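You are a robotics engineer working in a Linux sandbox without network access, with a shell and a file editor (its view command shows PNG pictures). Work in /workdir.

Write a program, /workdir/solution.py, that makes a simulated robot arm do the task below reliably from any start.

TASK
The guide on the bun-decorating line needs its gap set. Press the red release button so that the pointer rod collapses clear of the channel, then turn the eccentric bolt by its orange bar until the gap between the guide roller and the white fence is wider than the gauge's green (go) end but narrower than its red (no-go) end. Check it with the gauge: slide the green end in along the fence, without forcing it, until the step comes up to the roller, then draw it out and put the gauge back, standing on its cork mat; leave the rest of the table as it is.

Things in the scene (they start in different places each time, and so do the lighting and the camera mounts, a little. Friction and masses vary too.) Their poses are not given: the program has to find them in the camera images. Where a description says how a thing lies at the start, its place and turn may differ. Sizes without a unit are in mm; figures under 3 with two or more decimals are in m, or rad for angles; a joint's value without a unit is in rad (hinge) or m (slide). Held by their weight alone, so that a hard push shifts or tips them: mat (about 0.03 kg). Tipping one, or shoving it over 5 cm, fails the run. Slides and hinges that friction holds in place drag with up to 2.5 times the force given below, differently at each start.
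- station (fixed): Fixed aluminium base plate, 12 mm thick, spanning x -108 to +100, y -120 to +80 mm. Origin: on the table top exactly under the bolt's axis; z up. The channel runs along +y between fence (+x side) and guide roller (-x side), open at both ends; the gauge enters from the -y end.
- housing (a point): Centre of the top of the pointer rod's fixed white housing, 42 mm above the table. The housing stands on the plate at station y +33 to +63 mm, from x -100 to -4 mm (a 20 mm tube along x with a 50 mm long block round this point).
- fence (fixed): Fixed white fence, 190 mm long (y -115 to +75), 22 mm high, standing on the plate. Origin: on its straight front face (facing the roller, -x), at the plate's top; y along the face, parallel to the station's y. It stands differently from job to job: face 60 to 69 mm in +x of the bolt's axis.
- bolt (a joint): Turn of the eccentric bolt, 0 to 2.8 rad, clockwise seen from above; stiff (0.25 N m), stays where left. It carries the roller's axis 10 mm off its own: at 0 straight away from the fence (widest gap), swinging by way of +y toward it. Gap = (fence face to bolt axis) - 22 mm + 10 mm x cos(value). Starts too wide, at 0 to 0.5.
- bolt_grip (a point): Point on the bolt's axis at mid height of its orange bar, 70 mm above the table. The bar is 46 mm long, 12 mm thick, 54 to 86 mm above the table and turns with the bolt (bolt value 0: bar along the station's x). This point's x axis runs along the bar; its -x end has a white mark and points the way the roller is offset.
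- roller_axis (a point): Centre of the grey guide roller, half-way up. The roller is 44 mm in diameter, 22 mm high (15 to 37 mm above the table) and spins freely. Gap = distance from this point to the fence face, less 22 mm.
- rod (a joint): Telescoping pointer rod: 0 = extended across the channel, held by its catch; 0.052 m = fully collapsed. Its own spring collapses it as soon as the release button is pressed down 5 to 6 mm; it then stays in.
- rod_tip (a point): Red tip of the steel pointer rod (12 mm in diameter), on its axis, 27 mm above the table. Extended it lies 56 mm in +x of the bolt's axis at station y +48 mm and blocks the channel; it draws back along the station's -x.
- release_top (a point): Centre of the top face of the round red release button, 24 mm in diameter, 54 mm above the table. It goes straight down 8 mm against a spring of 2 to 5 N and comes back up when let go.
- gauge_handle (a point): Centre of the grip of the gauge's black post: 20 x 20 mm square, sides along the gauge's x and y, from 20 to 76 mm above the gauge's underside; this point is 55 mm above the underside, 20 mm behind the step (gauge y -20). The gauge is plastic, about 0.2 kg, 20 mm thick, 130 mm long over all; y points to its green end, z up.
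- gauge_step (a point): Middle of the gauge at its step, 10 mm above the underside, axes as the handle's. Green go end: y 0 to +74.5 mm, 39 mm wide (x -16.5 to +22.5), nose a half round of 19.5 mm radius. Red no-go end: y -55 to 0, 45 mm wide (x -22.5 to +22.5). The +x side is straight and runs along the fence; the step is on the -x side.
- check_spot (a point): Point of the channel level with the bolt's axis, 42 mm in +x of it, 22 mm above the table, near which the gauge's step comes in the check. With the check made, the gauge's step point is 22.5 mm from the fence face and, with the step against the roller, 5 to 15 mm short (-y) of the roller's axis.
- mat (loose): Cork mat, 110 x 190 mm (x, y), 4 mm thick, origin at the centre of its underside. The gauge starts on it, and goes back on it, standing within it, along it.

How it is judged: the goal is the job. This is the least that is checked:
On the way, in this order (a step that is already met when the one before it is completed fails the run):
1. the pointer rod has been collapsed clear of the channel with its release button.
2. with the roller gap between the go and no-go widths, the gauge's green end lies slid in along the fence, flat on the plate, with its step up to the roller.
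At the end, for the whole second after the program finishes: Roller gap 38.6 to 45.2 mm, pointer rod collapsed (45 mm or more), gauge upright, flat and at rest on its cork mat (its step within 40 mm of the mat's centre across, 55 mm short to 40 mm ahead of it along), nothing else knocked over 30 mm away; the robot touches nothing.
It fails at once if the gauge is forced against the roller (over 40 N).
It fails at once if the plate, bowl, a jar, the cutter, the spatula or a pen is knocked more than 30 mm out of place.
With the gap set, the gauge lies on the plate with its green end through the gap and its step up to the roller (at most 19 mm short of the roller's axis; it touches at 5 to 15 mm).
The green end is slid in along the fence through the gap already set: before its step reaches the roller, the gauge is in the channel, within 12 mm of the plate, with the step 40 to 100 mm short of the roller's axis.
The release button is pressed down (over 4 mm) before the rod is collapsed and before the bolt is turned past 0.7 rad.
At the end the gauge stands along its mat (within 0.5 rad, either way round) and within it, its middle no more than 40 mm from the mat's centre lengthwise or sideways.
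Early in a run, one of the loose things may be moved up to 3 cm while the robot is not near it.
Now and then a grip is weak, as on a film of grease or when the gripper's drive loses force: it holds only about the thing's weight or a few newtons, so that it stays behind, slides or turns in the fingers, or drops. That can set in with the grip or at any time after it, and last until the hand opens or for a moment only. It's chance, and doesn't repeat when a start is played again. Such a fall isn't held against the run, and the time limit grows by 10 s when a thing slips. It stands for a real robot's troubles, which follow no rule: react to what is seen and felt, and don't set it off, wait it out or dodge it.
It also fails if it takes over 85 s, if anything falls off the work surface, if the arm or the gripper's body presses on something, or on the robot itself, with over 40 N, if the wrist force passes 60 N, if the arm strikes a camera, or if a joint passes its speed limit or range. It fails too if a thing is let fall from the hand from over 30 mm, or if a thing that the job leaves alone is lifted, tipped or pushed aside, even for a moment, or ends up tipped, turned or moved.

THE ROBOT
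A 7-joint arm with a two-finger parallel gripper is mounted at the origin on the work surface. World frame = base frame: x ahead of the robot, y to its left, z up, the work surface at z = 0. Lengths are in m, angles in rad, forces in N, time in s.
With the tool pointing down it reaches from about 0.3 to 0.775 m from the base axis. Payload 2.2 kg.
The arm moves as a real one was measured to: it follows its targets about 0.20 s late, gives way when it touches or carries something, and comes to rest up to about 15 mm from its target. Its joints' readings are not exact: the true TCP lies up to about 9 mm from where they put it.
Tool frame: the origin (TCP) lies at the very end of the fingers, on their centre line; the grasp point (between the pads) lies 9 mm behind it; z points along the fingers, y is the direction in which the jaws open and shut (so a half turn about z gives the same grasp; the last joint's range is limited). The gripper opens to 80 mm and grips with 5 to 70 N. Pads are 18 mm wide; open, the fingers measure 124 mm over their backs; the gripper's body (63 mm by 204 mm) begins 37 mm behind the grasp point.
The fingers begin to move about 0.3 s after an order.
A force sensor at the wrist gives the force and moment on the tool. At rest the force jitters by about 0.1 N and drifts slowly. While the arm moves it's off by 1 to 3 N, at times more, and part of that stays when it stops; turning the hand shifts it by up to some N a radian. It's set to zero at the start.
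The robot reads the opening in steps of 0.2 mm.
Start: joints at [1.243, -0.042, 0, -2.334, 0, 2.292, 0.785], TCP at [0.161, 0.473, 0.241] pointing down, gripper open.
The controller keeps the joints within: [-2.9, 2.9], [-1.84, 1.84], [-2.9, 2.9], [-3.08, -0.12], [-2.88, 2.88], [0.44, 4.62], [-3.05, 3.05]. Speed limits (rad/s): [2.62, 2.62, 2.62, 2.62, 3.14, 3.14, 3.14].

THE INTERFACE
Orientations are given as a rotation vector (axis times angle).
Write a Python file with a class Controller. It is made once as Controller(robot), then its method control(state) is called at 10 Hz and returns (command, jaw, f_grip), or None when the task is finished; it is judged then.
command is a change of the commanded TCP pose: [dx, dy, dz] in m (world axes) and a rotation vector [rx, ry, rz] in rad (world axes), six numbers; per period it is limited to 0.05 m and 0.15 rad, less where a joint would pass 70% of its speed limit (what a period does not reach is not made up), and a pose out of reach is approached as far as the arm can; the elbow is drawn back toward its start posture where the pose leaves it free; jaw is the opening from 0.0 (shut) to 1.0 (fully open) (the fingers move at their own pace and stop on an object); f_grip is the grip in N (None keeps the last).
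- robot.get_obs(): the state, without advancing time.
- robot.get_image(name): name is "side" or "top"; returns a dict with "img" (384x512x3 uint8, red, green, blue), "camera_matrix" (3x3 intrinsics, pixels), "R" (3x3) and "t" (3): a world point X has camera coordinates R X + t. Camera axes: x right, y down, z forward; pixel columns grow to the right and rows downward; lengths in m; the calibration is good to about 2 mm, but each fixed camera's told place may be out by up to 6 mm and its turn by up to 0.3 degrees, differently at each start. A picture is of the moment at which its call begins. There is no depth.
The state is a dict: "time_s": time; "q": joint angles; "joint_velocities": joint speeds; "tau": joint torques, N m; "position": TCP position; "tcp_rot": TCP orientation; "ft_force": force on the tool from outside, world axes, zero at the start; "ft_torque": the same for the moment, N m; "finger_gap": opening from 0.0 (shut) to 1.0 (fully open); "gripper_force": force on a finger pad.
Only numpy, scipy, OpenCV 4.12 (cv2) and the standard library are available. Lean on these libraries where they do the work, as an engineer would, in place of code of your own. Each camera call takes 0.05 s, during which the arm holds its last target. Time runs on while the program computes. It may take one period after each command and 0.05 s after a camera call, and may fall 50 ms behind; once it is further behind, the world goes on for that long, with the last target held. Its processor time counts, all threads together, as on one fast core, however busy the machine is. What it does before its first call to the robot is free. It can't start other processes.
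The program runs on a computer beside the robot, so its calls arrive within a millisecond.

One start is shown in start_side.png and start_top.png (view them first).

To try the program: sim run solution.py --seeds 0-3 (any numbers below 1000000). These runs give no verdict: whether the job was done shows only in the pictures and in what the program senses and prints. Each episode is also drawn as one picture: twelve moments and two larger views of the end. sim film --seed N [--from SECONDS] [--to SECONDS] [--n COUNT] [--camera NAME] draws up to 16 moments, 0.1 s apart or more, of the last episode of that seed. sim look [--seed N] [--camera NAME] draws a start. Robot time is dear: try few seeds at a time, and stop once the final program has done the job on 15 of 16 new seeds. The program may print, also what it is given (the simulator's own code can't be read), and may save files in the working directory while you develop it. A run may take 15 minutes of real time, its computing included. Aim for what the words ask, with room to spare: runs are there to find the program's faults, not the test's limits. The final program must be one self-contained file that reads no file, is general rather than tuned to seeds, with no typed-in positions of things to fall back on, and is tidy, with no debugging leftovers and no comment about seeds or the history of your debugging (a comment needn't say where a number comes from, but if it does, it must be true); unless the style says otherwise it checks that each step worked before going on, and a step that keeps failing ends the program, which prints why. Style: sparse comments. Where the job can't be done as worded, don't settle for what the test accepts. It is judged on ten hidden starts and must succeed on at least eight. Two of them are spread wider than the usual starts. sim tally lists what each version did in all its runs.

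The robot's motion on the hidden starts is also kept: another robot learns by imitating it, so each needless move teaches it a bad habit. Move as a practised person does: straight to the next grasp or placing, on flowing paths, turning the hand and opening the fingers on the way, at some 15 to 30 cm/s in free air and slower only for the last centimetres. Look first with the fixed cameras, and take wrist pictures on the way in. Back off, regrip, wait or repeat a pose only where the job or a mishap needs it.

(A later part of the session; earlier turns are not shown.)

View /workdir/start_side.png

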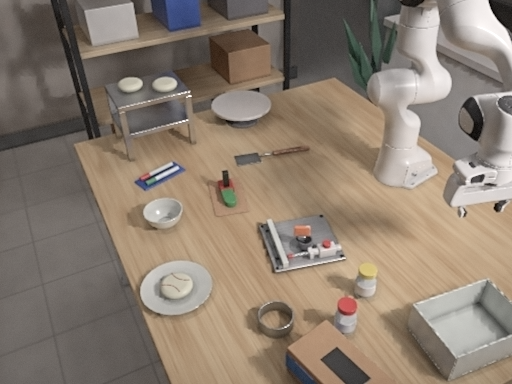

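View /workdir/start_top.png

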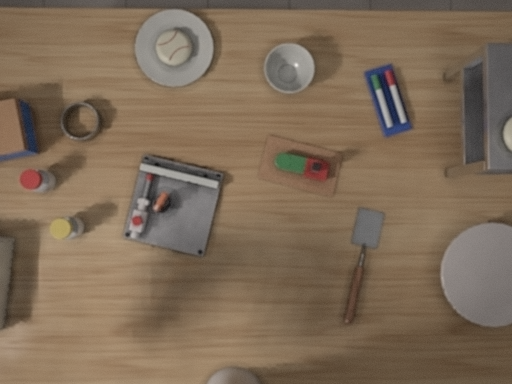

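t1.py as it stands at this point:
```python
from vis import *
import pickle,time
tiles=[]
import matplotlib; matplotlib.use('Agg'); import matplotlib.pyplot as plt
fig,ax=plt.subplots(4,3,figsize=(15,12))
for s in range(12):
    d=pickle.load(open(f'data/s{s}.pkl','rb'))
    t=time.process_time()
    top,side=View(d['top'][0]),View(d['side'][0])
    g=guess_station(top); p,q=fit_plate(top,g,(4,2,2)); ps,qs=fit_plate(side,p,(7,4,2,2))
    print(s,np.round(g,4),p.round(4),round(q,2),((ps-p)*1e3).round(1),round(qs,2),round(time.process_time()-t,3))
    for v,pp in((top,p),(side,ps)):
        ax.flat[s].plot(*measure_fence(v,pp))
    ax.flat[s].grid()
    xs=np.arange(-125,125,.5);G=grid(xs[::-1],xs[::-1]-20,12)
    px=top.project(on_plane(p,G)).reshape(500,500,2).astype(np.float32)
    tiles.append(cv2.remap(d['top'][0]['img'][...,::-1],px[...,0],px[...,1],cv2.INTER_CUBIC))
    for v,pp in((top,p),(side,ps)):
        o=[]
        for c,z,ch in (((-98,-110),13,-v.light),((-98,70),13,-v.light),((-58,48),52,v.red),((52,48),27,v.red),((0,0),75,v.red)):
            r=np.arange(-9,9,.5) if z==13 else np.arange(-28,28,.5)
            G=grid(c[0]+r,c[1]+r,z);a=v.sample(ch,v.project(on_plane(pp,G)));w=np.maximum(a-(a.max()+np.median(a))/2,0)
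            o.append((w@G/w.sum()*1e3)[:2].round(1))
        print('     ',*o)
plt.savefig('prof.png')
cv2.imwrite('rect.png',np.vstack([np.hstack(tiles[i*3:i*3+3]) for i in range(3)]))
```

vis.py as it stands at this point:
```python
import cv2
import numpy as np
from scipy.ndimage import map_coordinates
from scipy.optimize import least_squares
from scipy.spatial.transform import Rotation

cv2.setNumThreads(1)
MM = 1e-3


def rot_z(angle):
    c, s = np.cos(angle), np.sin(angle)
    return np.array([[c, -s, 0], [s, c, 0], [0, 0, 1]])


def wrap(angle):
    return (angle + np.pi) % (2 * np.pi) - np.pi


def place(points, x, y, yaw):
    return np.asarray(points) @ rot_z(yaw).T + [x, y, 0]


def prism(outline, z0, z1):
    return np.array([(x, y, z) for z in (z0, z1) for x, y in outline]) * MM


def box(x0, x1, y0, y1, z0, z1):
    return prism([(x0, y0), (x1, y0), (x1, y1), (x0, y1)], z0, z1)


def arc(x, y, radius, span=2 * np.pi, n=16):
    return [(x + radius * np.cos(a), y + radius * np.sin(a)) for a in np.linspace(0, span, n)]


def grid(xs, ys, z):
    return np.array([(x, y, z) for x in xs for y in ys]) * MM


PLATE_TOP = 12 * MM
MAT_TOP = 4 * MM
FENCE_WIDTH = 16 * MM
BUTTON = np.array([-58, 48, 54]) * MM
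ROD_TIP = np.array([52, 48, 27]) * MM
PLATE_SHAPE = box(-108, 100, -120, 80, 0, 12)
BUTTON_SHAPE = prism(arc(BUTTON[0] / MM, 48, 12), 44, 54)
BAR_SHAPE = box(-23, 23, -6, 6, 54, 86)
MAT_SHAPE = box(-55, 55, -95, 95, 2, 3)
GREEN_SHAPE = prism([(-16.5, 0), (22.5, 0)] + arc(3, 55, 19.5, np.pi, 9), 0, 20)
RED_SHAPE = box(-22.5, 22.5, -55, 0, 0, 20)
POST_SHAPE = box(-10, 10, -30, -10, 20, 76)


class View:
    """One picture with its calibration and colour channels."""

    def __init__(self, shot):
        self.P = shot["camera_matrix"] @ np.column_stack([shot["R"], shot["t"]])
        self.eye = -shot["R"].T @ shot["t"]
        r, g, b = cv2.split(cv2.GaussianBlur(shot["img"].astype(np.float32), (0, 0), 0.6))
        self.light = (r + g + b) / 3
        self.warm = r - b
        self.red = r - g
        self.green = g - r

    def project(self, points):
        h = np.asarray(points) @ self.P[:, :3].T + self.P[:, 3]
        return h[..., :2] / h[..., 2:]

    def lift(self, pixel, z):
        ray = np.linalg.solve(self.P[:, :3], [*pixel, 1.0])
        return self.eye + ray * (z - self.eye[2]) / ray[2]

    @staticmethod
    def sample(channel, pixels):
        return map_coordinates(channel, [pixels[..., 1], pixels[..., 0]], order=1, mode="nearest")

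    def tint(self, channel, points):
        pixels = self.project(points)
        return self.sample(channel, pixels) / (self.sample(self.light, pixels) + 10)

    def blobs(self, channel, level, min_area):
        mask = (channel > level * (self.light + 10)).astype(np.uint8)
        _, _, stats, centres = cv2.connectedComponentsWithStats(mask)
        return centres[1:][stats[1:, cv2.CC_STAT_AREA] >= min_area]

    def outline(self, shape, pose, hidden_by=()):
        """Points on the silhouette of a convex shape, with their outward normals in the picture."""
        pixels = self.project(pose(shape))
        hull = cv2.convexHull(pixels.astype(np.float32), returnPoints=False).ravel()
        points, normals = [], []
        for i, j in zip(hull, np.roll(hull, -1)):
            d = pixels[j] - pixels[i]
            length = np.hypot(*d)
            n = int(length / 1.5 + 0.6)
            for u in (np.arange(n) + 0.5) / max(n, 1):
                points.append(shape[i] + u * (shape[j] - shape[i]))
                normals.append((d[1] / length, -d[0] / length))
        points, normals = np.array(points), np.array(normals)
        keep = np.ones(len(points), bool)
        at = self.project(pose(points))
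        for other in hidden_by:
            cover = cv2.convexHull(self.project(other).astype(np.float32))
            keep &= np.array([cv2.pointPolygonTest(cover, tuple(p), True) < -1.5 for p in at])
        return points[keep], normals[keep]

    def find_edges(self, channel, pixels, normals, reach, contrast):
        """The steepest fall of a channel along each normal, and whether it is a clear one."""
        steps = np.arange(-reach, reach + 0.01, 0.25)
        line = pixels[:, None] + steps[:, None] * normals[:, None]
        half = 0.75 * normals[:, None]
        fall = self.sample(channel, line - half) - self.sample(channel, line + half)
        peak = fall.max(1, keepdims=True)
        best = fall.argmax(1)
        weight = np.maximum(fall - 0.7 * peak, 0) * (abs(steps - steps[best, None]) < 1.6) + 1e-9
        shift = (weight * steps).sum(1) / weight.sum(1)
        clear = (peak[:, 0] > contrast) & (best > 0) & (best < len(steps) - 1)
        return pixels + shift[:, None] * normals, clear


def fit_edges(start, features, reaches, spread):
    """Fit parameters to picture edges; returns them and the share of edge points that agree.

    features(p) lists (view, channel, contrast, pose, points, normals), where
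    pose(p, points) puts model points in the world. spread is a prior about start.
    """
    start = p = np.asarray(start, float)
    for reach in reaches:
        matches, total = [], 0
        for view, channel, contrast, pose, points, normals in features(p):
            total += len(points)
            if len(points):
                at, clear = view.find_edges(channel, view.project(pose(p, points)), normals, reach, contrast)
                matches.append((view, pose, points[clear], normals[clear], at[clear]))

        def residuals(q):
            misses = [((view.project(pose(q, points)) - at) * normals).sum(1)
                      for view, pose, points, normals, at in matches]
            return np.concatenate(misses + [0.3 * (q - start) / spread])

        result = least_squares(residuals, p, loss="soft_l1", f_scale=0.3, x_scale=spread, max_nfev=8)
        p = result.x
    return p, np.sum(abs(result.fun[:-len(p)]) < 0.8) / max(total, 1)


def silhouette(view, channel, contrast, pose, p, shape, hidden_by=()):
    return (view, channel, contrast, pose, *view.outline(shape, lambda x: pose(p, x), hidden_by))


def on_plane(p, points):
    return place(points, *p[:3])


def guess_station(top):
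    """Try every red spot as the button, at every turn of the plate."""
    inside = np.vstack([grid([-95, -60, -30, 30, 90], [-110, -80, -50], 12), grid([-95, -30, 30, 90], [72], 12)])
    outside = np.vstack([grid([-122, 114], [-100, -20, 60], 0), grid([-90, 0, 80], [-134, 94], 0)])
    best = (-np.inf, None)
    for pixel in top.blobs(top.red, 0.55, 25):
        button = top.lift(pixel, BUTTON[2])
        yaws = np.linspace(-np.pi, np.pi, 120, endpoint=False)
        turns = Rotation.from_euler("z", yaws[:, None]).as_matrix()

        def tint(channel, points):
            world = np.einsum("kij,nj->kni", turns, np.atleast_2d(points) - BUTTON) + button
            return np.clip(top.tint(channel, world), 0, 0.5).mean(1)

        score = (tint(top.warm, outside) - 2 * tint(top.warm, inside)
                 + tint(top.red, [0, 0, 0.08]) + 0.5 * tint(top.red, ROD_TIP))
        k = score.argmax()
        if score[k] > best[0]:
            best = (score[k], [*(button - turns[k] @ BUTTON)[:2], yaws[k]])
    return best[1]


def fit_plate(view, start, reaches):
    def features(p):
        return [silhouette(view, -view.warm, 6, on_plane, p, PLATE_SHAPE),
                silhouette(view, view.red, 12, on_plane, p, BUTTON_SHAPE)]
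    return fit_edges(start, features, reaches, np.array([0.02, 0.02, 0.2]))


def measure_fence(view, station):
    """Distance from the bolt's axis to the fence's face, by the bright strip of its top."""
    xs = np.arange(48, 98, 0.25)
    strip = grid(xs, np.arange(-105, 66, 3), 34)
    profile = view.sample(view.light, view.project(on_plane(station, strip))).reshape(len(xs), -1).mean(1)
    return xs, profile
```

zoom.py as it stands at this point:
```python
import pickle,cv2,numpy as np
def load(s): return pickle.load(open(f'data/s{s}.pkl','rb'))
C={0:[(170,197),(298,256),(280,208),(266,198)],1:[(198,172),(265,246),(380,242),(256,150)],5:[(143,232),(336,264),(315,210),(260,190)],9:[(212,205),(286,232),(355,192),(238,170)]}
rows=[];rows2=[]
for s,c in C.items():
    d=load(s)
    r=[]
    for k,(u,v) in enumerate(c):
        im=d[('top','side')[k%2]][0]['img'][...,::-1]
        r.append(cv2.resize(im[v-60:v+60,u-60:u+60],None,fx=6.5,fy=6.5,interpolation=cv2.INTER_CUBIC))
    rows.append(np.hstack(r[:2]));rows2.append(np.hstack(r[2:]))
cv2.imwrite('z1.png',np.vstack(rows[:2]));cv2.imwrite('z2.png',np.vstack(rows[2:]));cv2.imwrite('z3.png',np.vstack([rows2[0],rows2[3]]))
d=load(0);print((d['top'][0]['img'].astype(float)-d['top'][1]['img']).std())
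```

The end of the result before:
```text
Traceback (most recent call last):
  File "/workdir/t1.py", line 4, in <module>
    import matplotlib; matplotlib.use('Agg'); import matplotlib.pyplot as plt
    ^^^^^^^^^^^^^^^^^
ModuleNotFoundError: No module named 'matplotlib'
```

```bash
cd /workdir; cat > plot.py <<'E'
import cv2,numpy as np
COL=[(0,0,220),(0,150,0),(220,0,0),(0,150,200),(150,0,150),(0,0,0)]
def plot(series,w=500,h=280,title='',nx=10):
    im=np.full((h,w,3),255,np.uint8)
    X=np.concatenate([s[0] for s in series]);Y=np.concatenate([s[1] for s in series])
    x0,x1,y0,y1=X.min(),X.max(),Y.min(),Y.max()+1e-9
    fx=lambda x:45+(x-x0)/(x1-x0)*(w-55);fy=lambda y:h-20-(y-y0)/(y1-y0)*(h-35)
    for x in np.linspace(x0,x1,nx+1):
        cv2.line(im,(int(fx(x)),0),(int(fx(x)),h-20),(225,)*3);cv2.putText(im,'%.3g'%x,(int(fx(x))-12,h-5),0,.35,(0,0,0))
    for y in np.linspace(y0,y1,6):
        cv2.line(im,(45,int(fy(y))),(w,int(fy(y))),(225,)*3);cv2.putText(im,'%.3g'%y,(0,int(fy(y))),0,.35,(0,0,0))
    for (x,y),c in zip(series,COL): cv2.polylines(im,[np.c_[fx(x),fy(y)].astype(np.int32)],False,c,1,cv2.LINE_AA)
    cv2.putText(im,title,(60,12),0,.45,(0,0,0));return im
E
sed -i '/matplotlib/c from plot import plot;pl=[]' t1.py; sed -i '/fig,ax/d;/ax.flat\[s\].grid/d;s/plt.savefig.*/cv2.imwrite("prof.png",np.vstack([np.hstack(pl[i*3:i*3+3]) for i in range(4)]))/' t1.py
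python3 - <<'E'
t=open('t1.py').read()
t=t.replace("""    for v,pp in((top,p),(side,ps)):
        ax.flat[s].plot(*measure_fence(v,pp))
""","""    pl.append(plot([measure_fence(top,p),measure_fence(side,ps)]))
""");open('t1.py','w').write(t)
E
python3 t1.py
```

View /workdir/prof.png

View /workdir/rect.png

```text
0 [ 0.5173  0.1729 -0.2618] [ 0.518   0.1743 -0.2446] 0.91 [-8.  -2.6  5.8] 0.68 0.04
      [ -98.  -110.1] [-97.5  69.7] [-57.7  48.1] [48.9 49.2] [ 3.3 -0.7]
      [ -98.4 -105.7] [-97.4  73.2] [-57.5  55. ] [48.2 52.2] [2.7 6.2]
1 [0.5711 0.1245 0.2094] [0.5719 0.126  0.2228] 0.97 [  1.4 -13.1  -0.9] 0.57 0.113
      [ -98. -110.] [-97.7  68.5] [-57.9  47.7] [50.3 48.2] [ 6.  -0.1]
      [ -94.9 -106.4] [-95.9  72.1] [-52.3  54. ] [49.9 51.2] [8.  3.9]
2 [ 0.5047  0.1041 -0.2094] [ 0.505   0.1052 -0.2023] 0.88 [ 6.  5. -6.] 0.63 0.123
      [ -98.4 -110.2] [-97.6  69.3] [-58.1  48. ] [49.5 48.9] [ 3.6 -0.5]
      [ -96.3 -105.2] [-97.   72.7] [-56.5  55.4] [47.4 51.4] [2.8 8.5]
3 [0.5345 0.0459 0.0524] [0.5345 0.0451 0.0387] 0.94 [-4.9 -1.9  1.1] 0.77 0.106
      [ -97.8 -110.6] [-97.6  69.4] [-58.2  48.3] [49.4 49.1] [4.  1.3]
      [ -95.8 -107.6] [-95.3  73. ] [-54.   54.6] [48.9 51.4] [5.4 8. ]
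4 [ 0.5148  0.1767 -0.2094] [ 0.5144  0.1779 -0.2147] 0.92 [ 4.8 -0.9  4.6] 0.68 0.114
      [ -97.5 -110.1] [-97.   68.6] [-57.4  47.3] [49.4 48.1] [ 3.3 -1.2]
      [ -96.6 -106.4] [-97.8  71.7] [-56.5  53.9] [47.4 50.2] [2.9 6.8]
5 [ 0.4205  0.2479 -0.1047] [ 0.4201  0.2481 -0.1133] 0.86 [-0.6 -2.6 13.8] 0.58 0.112
      [ -97.2 -109. ] [-97.6  70. ] [-57.9  48.5] [48.9 49.8] [4.4 1.4]
      [ -95.9 -104.9] [-94.8  74.6] [-52.9  56.1] [48.9 52. ] [5.8 8.4]
6 [ 0.6295  0.022  -0.0524] [ 0.6294  0.0213 -0.0604] 0.94 [ 2.   2.9 -4.6] 0.74 0.127
      [ -97.9 -109.7] [-97.7  70. ] [-58.7  48.6] [48.9 49.3] [4.3 1.6]
      [ -97.3 -105.9] [-97.2  73.2] [-58.   55.2] [47.  50.9] [1.6 8.1]
7 [ 0.5205  0.1471 -0.1571] [ 0.522   0.1494 -0.1335] 0.94 [ 3.  -0.9  1.8] 0.72 0.111
      [ -98. -110.] [-97.4  69.6] [-58.3  48.2] [48.9 49. ] [ 2.5 -0.4]
      [ -97.8 -107. ] [-97.5  72.7] [-56.7  54.3] [48.2 51.1] [2.7 6. ]
8 [0.5072 0.1719 0.1571] [0.5066 0.1725 0.1402] 0.98 [-6.9 -9.4 10.6] 0.76 0.125
      [ -98.  -110.9] [-98.   68.8] [-58.1  47.5] [49.4 48.4] [ 3.8 -0.2]
      [ -98.9 -107.5] [-97.1  73.1] [-56.3  53.1] [46.7 49.5] [2.9 5.7]
9 [0.4987 0.0816 0.1047] [0.4997 0.0833 0.1353] 0.82 [-2.1  1.9 20.4] 0.52 0.127
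      [ -96.9 -109.1] [-96.9  70.1] [-57.2  48.9] [50.9 49.8] [4.5 1.4]
      [ -94.4 -103. ] [-93.3  76.3] [-50.5  57.7] [50.9 54. ] [ 8.4 10.8]
10 [ 0.5233 -0.2446 -1.0472] [ 0.5226 -0.2435 -1.038 ] 0.0 [ -43.2   70.8 -559. ] 0.1 0.111
      [-104.8 -115.2] [-95.6  63.3] [-60.4  39.3] [55.  69.1] [ 1.4 -8.9]
      [ -94.1 -103.7] [-103.6   77.6] [-60.1  58.7] [65.4 70.3] [-0.1 -8.9]
11 [ 0.4707  0.1629 -0.2618] [ 0.4724  0.165  -0.2324] 0.89 [10.6 -6.4 -1.7] 0.68 0.127
      [ -98.3 -109.9] [-97.9  69.4] [-57.8  48.1] [49.  49.4] [ 3.5 -0.1]
      [ -97.6 -107. ] [-98.3  72.3] [-56.9  54.2] [48.  50.9] [3.3 7.5]
```

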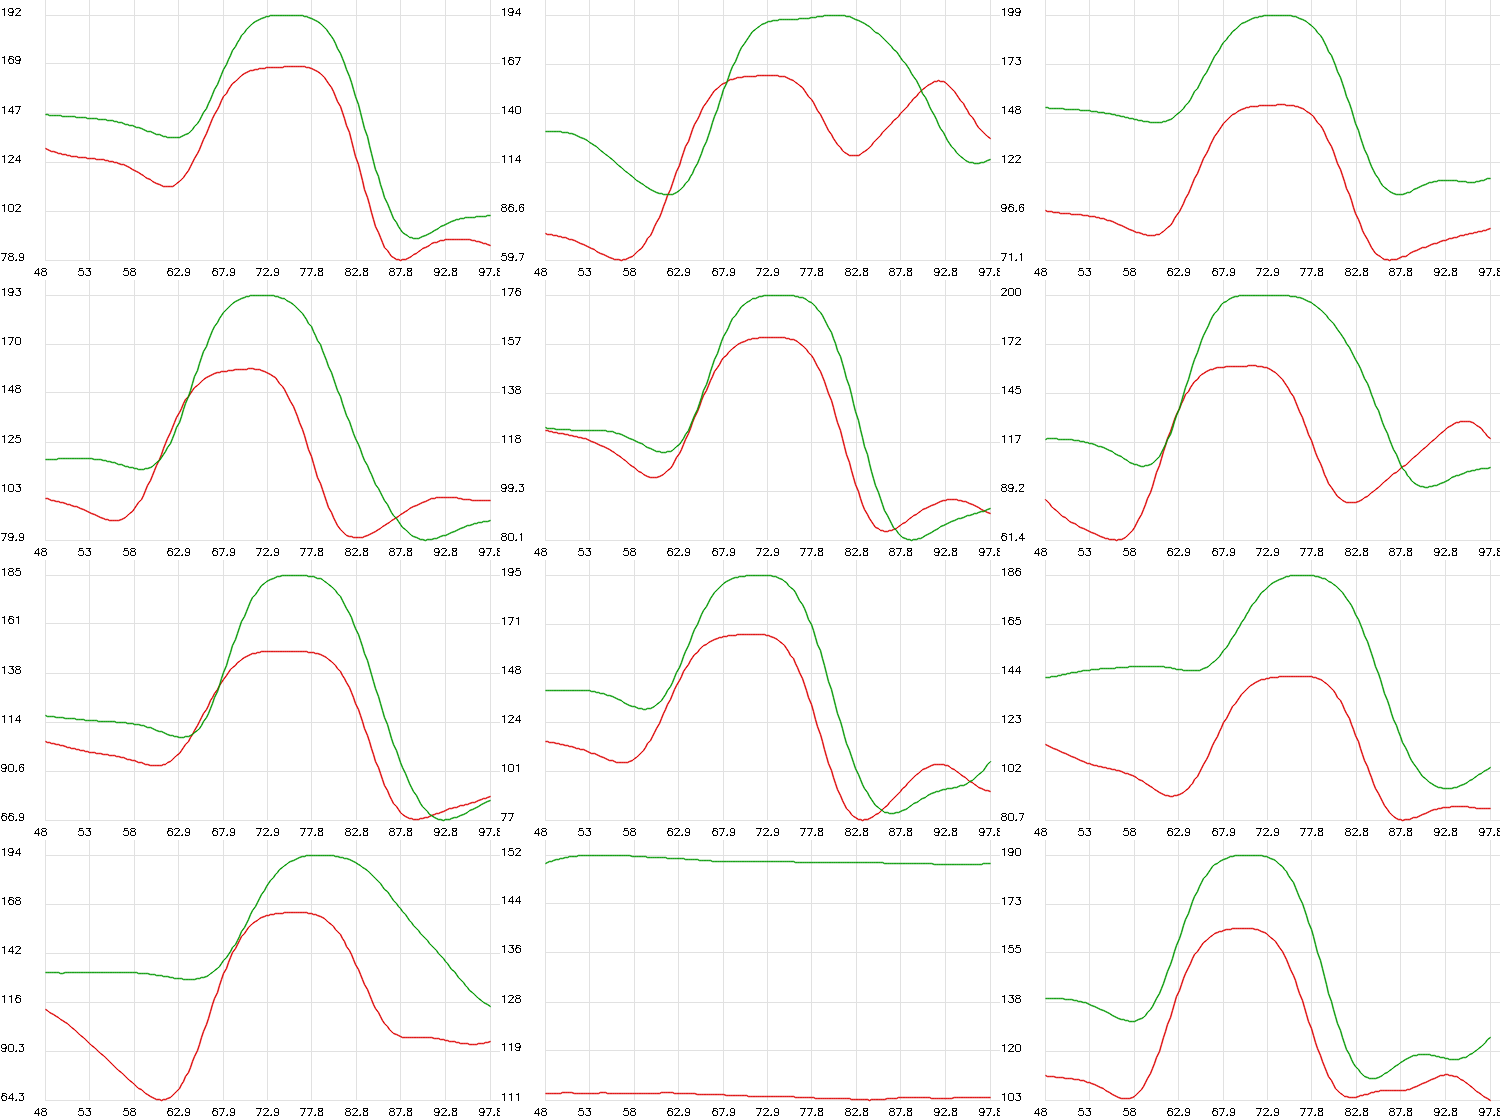

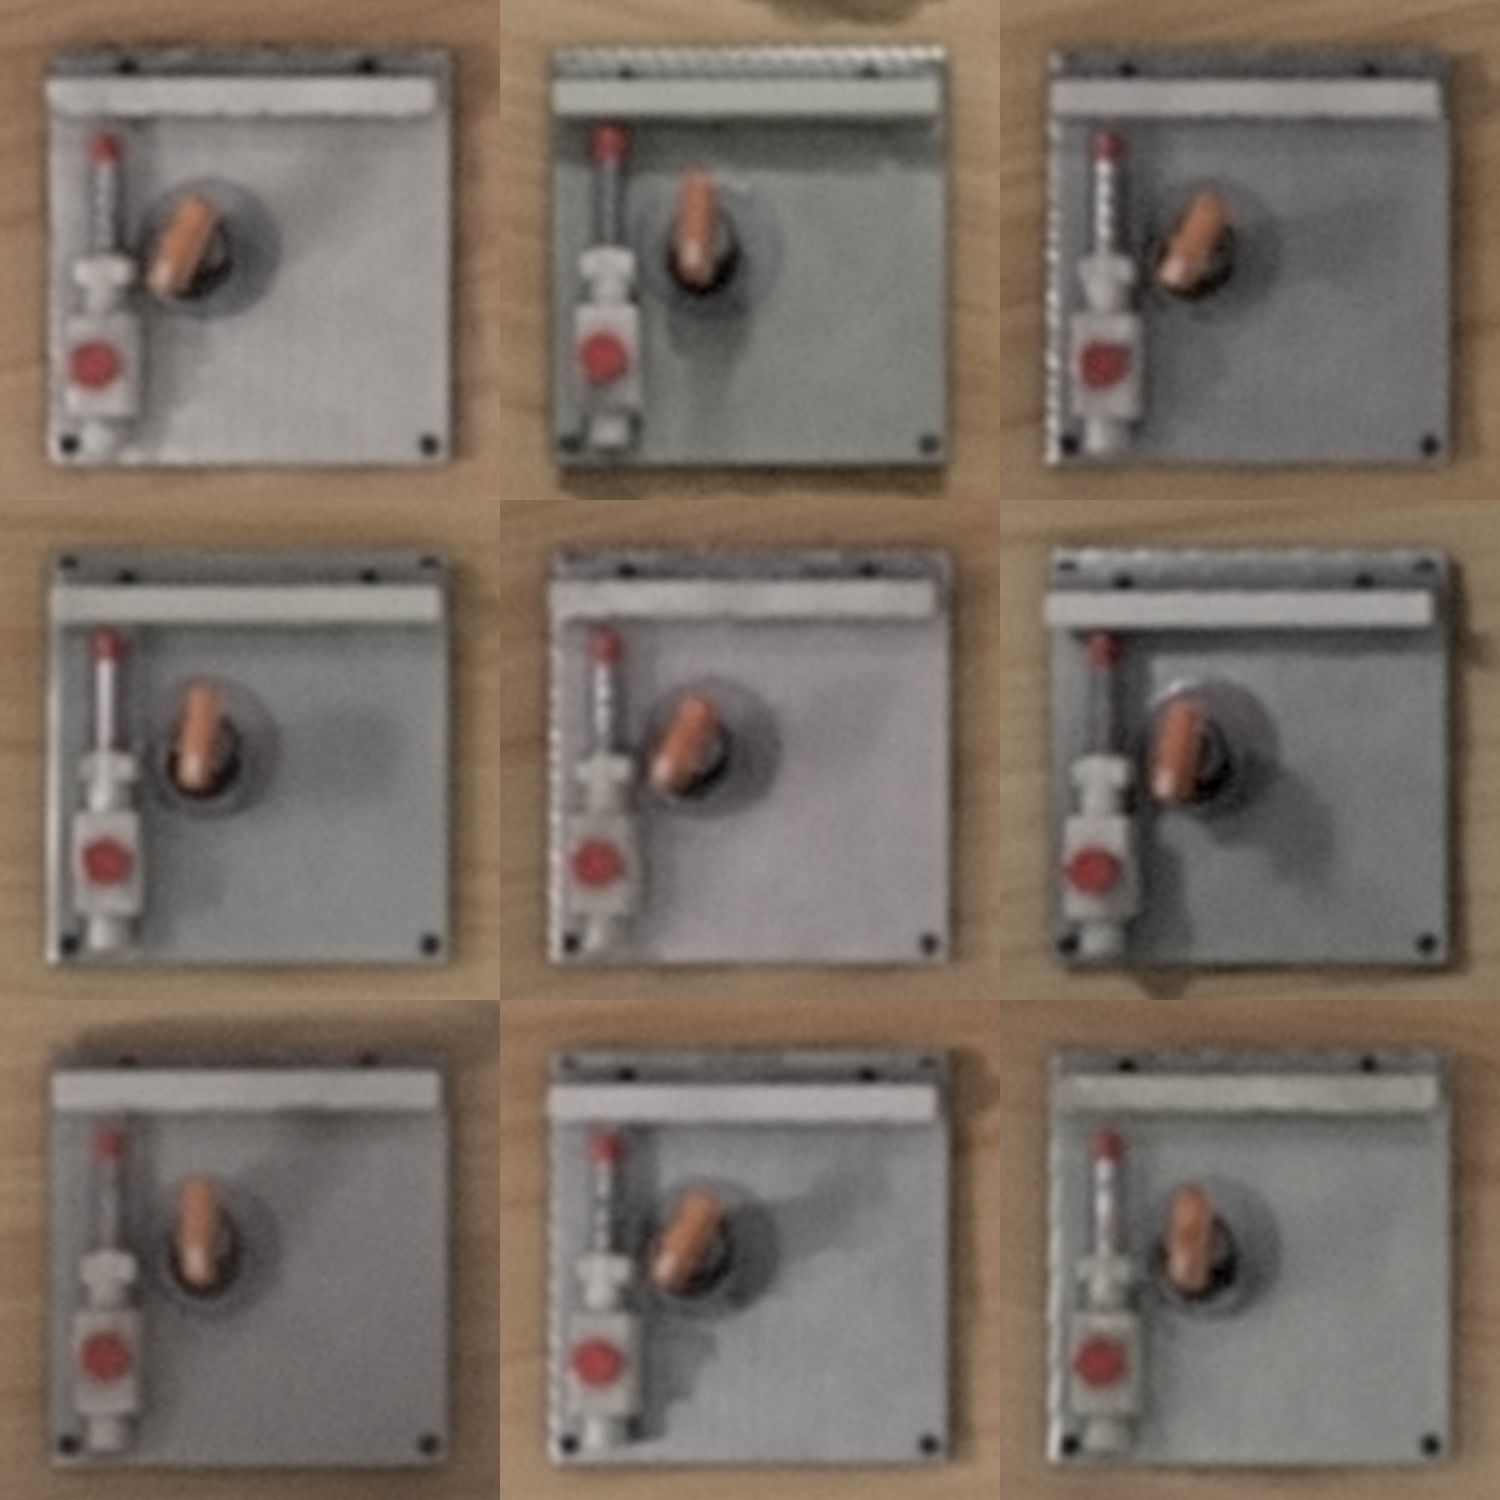

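```bash
cd /workdir; python3 - <<'E'
t=open('vis.py').read()
t=t[:t.index('def fit_plate')]
t=t.replace("PLATE_SHAPE = box(-108, 100, -120, 80, 0, 12)","PLATE_SHAPE = box(-108, 100, -120, 80, 11, 12)\nSCREW_SHAPES = [prism(arc(-98, y, 5), 12, 13) for y in (-110, 70)]")
t=t.replace("ROD_TIP = np.array([52,","ROD_TIP = np.array([50,")
t=t.replace("""        self.red = r - g
        self.green = g - r
""","""        self.orange = r - g
        self.red = r - g - np.maximum(g - b, 0)
        self.green = g - r
""")
t=t.replace("top.blobs(top.red, 0.55, 25)","top.blobs(top.red, 0.2, 25)").replace("tint(top.red, [0, 0, 0.08])","tint(top.orange, [0, 0, 0.08])")
t+='''def fence_edge(view, p):
    """The fence top's edge that is farther from the camera, where no side face shows."""
    behind = (rot_z(-p[2]) @ (view.eye - [p[0], p[1], 0]))[0] > p[3]
    points = grid([0], np.arange(-108, 30, 3), 34) + [0 if behind else FENCE_WIDTH, 0, 0]

    def pose(q, x):
        return on_plane(q, x + [q[3], 0, 0])

    a, b, out = view.project(pose(p, [points[0], points[-1], points[0] + [-MM if behind else MM, 0, 0]] + np.zeros(3)))
    normal = np.array([a[1] - b[1], b[0] - a[0]]) / np.hypot(*(b - a))
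    normal *= np.sign(normal @ (out - a))
    return view, view.light, 4, pose, points, np.tile(normal, (len(points), 1))


def fit_station(view, start, reaches):
    """x, y, yaw and fence distance of the station as one camera sees it."""
    def plate(p):
        return [silhouette(view, -view.warm, 6, on_plane, p, PLATE_SHAPE),
                silhouette(view, view.red, 10, on_plane, p, BUTTON_SHAPE)]

    def details(p):
        screws = [silhouette(view, -view.light, 6, on_plane, p, s) for s in SCREW_SHAPES]
        return plate(p) + 3 * screws + [fence_edge(view, p)]

    pose, _ = fit_edges(start[:3], plate, reaches, np.array([0.02, 0.02, 0.2]))
    return fit_edges([*pose, 64.5 * MM], details, (3.5, 2, 2), np.array([0.02, 0.02, 0.2, 0.02]))


def fit_bolt(views, stations, start):
    """The bolt's turn, from its bar's silhouette in the given views."""
    def features(p):
        return [silhouette(view, view.orange, 10, lambda q, x, s=s: place(x, s[0], s[1], s[2] - q[0]), p, BAR_SHAPE)
                for view, s in zip(views, stations)]
    (turn,), quality = fit_edges([start], features, (4, 3, 2, 2), np.array([1.0]))
    return turn, quality


def guess_gauge(view, z):
    """The green patch that has the gauge's red patch beside it."""
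    reds = [view.lift(c, z + 0.02) for c in view.blobs(view.red, 0.2, 60)]
    for centre in view.blobs(view.green, 0.15, 150):
        green = view.lift(centre, z + 0.02)
        for red in reds:
            d = green - red
            if 0.045 < np.linalg.norm(d) < 0.085:
                yaw = np.arctan2(-d[0], d[1]) + 0.05
                return [*(green - rot_z(yaw) @ [0.003, 0.035, 0])[:2], yaw]
    return None


def gauge_features(view, pose, p):
    post, green, red = (pose(p, s) for s in (POST_SHAPE, GREEN_SHAPE, RED_SHAPE))
    return [silhouette(view, view.green, 8, pose, p, GREEN_SHAPE, [post, red]),
            silhouette(view, view.red, 8, pose, p, RED_SHAPE, [post, green])]


def fit_gauge(view, start, z, reaches=(4, 2, 2)):
    def pose(p, points):
        return on_plane(p, points) + [0, 0, z]
    return fit_edges(start, lambda p: gauge_features(view, pose, p), reaches, np.array([0.02, 0.02, 0.3]))


def find_mat(top, gauge):
    """The mat under the gauge, by its darker rim."""
    pitch, reach = 2 * MM, 25
    rim = np.zeros((107, 67), np.float32)
    cv2.rectangle(rim, (4, 4), (62, 102), 1)
    cv2.rectangle(rim, (6, 6), (60, 100), -1)
    rim[rim > 0] /= (rim > 0).sum()
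    rim[rim < 0] /= (rim < 0).sum()
    ys, xs = np.mgrid[-53 - reach:54 + reach, -33 - reach:34 + reach] * pitch
    plane = np.stack([xs, ys, np.full_like(xs, MAT_TOP)], -1)
    middle = on_plane(gauge, [0, 0.01, 0])
    best = (-np.inf, None)
    for yaw in gauge[2] + np.arange(-0.6, 0.61, 0.03):
        pixels = top.project(place(plane, middle[0], middle[1], yaw)).astype(np.float32)
        patch = np.log(cv2.remap(top.light, pixels, None, cv2.INTER_LINEAR) + 1)
        down = np.clip(patch[:-4, 2:-2] - patch[2:-2, 2:-2], -0.05, 0.08)
        up = np.clip(patch[4:, 2:-2] - patch[2:-2, 2:-2], -0.05, 0.08)
        right = np.clip(patch[2:-2, :-4] - patch[2:-2, 2:-2], -0.05, 0.08)
        left = np.clip(patch[2:-2, 4:] - patch[2:-2, 2:-2], -0.05, 0.08)
        span = np.arange(-reach, reach + 1)
        j, i = np.meshgrid(span + 31 + reach, span + 51 + reach)
        sides = np.array([cv2.blur(down, (51, 1))[i - 47, j], cv2.blur(up, (51, 1))[i + 47, j],
                          cv2.blur(right, (1, 91))[i, j - 27], cv2.blur(left, (1, 91))[i, j + 27]])
        score = sides.mean(0) + sides.min(0)
        k = np.unravel_index(score.argmax(), score.shape)
        if score[k] > best[0]:
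            centre = place([span[k[1]] * pitch, span[k[0]] * pitch, 0], middle[0], middle[1], yaw)
            best = (score[k], np.array([centre[0], centre[1], yaw]))
    return best[1], best[0]
'''
import re
a=t.index("    rim = np.zeros");b=t.index("    ys, xs = np.mgrid")
t=t[:a]+t[b:]
open('vis.py','w').write(t)
E
cat > t2.py <<'E'
from vis import *
import pickle,time
tiles=[]
def draw(im,view,pts,c):
    h=cv2.convexHull(view.project(pts).astype(np.float32))
    cv2.polylines(im,[((h+.5)*4-.5).round().astype(np.int32)],True,c,1)
for s in range(12):
    d=pickle.load(open(f'data/s{s}.pkl','rb'))
    t=time.process_time()
    top,side=View(d['top'][0]),View(d['side'][0])
    g=guess_station(top); p,q=fit_station(top,g,(4,2)); ps,qs=fit_station(side,p,(7,4,2))
    b=[fit_bolt([top],[p],.25),fit_bolt([side],[ps],.25),fit_bolt([top,side],[p,ps],.25)]
    t1=time.process_time()
    gg=guess_gauge(top,MAT_TOP);G,gq=fit_gauge(top,gg,MAT_TOP);Gs,gs=fit_gauge(side,G+[*(ps-p)[:2],0],MAT_TOP,(6,3,2))
    t2=time.process_time()
    m,ms=find_mat(top,G)
    print(s,p.round(4),round(q,2),((ps-p)*1e3).round(1),round(qs,2),np.round(b,2).ravel(),np.round([t1-t,t2-t1,time.process_time()-t2],2))
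    print('     ',((gg-G)*1e3).round(1),G.round(3),round(gq,2),((Gs-G)*1e3).round(1),round(gs,2),(rot_z(-m[2])@(G-m)).round(3),round(ms,3))
    im=cv2.resize(d['top'][0]['img'][...,::-1],None,fx=4,fy=4,interpolation=cv2.INTER_CUBIC)
    draw(im,top,on_plane(m,MAT_SHAPE),(255,255,0))
    for S in(GREEN_SHAPE,RED_SHAPE):draw(im,top,on_plane(G,S)+[0,0,MAT_TOP],(0,255,255))
    u,v=(top.project([*m[:2],0])*4).astype(int);tiles.append(im[v-160:v+160,u-240:u+240])
cv2.imwrite('rect.png',np.vstack([np.hstack(tiles[i*3:i*3+3]) for i in range(4)]))
E
python3 t2.py
```

View /workdir/rect.png

```text
0 [ 0.5181  0.174  -0.2451  0.067 ] 0.88 [-5.7  3.5 14.  -0.6] 0.91 [0.36 0.42 0.41 0.66 0.38 0.5 ] [0.08 0.02 0.03]
      [-1.8 -1.8 10.1] [ 0.485 -0.116  2.587] 0.99 [-7.2 -0.4 17.2] 0.97 [-0.01   0.006 -0.24 ] 0.137
1 [0.572  0.1261 0.2235 0.0629] 0.93 [ 4.  -6.9  8.6  0.2] 0.89 [0.01 0.65 0.09 0.44 0.02 0.58] [0.08 0.02 0.03]
      [  -4.2   -4.9 -109.7] [ 0.752 -0.362  1.506] 0.12 [-3.000e-01 -2.820e+01 -4.384e+02] 0.22 [ 0.01  -0.048 -0.   ] 0.053
2 [ 0.505   0.1049 -0.2033  0.0655] 0.91 [ 8.4 11.7 10.5 -1. ] 0.94 [0.34 0.36 0.7  0.72 0.39 0.5 ] [0.07 0.02 0.03]
      [ -0.9   2.6 -14.3] [ 0.479 -0.227 -0.163] 0.99 [  5.5   9.7 -31.8] 0.84 [-0.002 -0.008  0.03 ] 0.074
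3 [0.5346 0.0451 0.0392 0.0616] 0.95 [-2.1  3.6 10.8 -0.6] 0.84 [-0.01  0.51  0.22  0.64  0.01  0.55] [0.08 0.02 0.03]
      [-0.8  3.3  3.8] [ 0.49  -0.271  0.143] 0.97 [ -7.5  -3.9 -41.6] 0.89 [-0.003 -0.008  0.15 ] 0.16
4 [ 0.5146  0.1774 -0.2146  0.065 ] 0.94 [ 7.   5.1 17.9 -0.2] 0.92 [0.43 0.53 0.49 0.61 0.45 0.5 ] [0.08 0.02 0.03]
      [-0.6  2.2 -7.9] [ 0.455 -0.12  -0.057] 0.99 [  4.4  -1.2 -35.4] 0.74 [-0.002 -0.006 -0.03 ] 0.148
5 [ 0.4203  0.2479 -0.1147  0.0614] 0.82 [ 2.7  3.5 19.6 -0.8] 0.95 [0.05 0.26 0.18 0.61 0.09 0.44] [0.08 0.02 0.03]
      [-0.8  2.7 -0.7] [ 0.453 -0.198 -0.057] 0.98 [  2.7  -0.9 -28.3] 0.92 [-0.003 -0.002  0.09 ] 0.09
6 [ 0.6293  0.0214 -0.0604  0.0683] 0.95 [ 3.7  9.   8.1 -1.4] 0.92 [-0.11  0.3   0.28  0.71 -0.09  0.52] [0.08 0.02 0.03]
      [-0.2  2.3  1.2] [ 0.433 -0.193  0.299] 0.95 [ -1.2   4.4 -55.6] 0.86 [-0.017  0.     0.09 ] 0.159
7 [ 0.5221  0.1491 -0.1339  0.0625] 0.93 [ 5.1  4.7 11.3 -0.2] 0.89 [0.45 0.37 0.67 0.68 0.48 0.5 ] [0.08 0.02 0.03]
      [ -1.3   3.2 -19. ] [ 0.513 -0.244 -0.106] 0.99 [  0.7  -1.7 -20.5] 0.89 [-0.006 -0.012  0.03 ] 0.124
8 [0.5067 0.1721 0.141  0.0672] 0.95 [-5.9 -4.7 11.7  0.7] 0.78 [-0.02  0.42 -0.05  0.59 -0.04  0.49] [0.08 0.02 0.03]
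      [  0.1   4.3 -14.3] [ 0.436 -0.303 -0.171] 0.94 [-10.1 -13.2 -19. ] 0.84 [-0.01 -0.02 -0.  ] 0.147
9 [0.5002 0.0836 0.1344 0.0669] 0.81 [ 1.5 10.3 21.2 -1.5] 0.92 [0.01 0.49 0.01 0.71 0.01 0.59] [0.08 0.02 0.03]
      [ -1.3   3.2 -10. ] [ 0.504 -0.294 -0.174] 0.97 [  0.2   9.4 -15.1] 0.83 [-0.015  0.004  0.09 ] 0.049
10 [ 0.55    0.2046 -0.1792  0.0644] 0.92 [-0.4 10.5 12.6 -0.3] 0.91 [-0.1   0.41  0.23  0.66 -0.02  0.45] [0.08 0.02 0.03]
      [-1.   2.1 -5.8] [ 0.544 -0.143 -0.045] 0.98 [ -2.9   6.3 -28. ] 0.68 [ 0.004 -0.022  0.03 ] 0.088
11 [ 0.4724  0.1648 -0.2334  0.0612] 0.88 [12.9 -1.  11.8  0.3] 0.93 [0.25 0.36 0.44 0.63 0.36 0.51] [0.08 0.02 0.03]
      [  -6.8   -5.4 -132.9] [ 0.754 -0.373  1.494] 0.14 [ 60.4  38.8 261.5] 0.19 [ 0.015 -0.048 -0.06 ] 0.061
```

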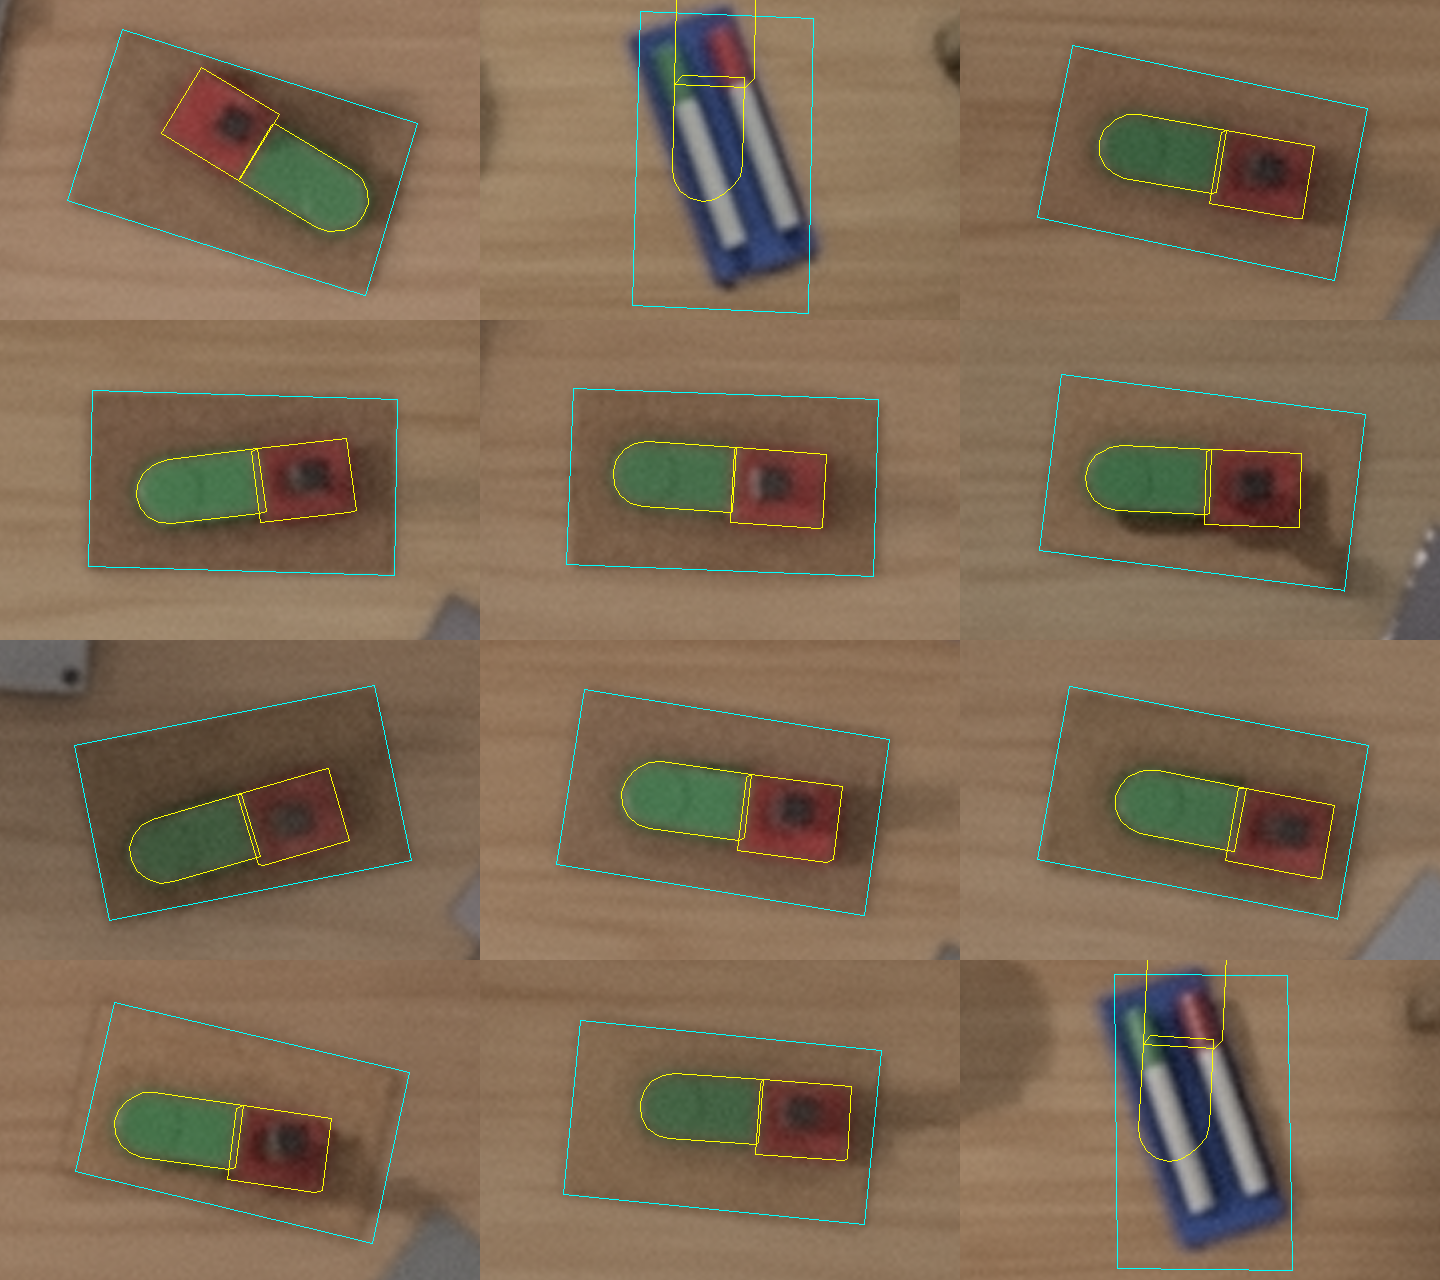

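```bash
cd /workdir; sed -i 's/self.green = g - r/self.green = g - np.maximum(r, b)/' vis.py; cat > t3.py <<'E'
from vis import *
import pickle,time
tiles=[]
Z=10
def draw(im,view,pts,c):
    h=cv2.convexHull(view.project(pts).astype(np.float32))
    cv2.polylines(im,[((h+.5)*Z-.5).round().astype(np.int32)],True,c,1)
for s in (2,3,6,7):
    d=pickle.load(open(f'data/s{s}.pkl','rb'))
    top,side=View(d['top'][0]),View(d['side'][0])
    g=guess_station(top); p,q=fit_station(top,g,(4,2)); ps,qs=fit_station(side,p,(7,4,2))
    r=[]
    for v,pp,n in((top,p,'top'),(side,ps,'side')):
        b,_=fit_bolt([v],[pp],.25)
        for src in(d[n][0]['img'][...,::-1],cv2.cvtColor(np.clip(v.orange*2.5+20,0,255).astype(np.uint8),cv2.COLOR_GRAY2BGR)):
            im=cv2.resize(src,None,fx=Z,fy=Z,interpolation=cv2.INTER_CUBIC)
            draw(im,v,place(BAR_SHAPE,pp[0],pp[1],pp[2]-b),(255,255,0));draw(im,v,on_plane(pp,BUTTON_SHAPE),(255,255,0))
            u,w=(v.project(on_plane(pp,[-.015,.012,.065]))*Z).astype(int);r.append(im[w-190:w+190,u-190:u+190])
    tiles.append(np.hstack(r))
cv2.imwrite('rect.png',np.vstack(tiles))
E
python3 t3.py
```

View /workdir/rect.png

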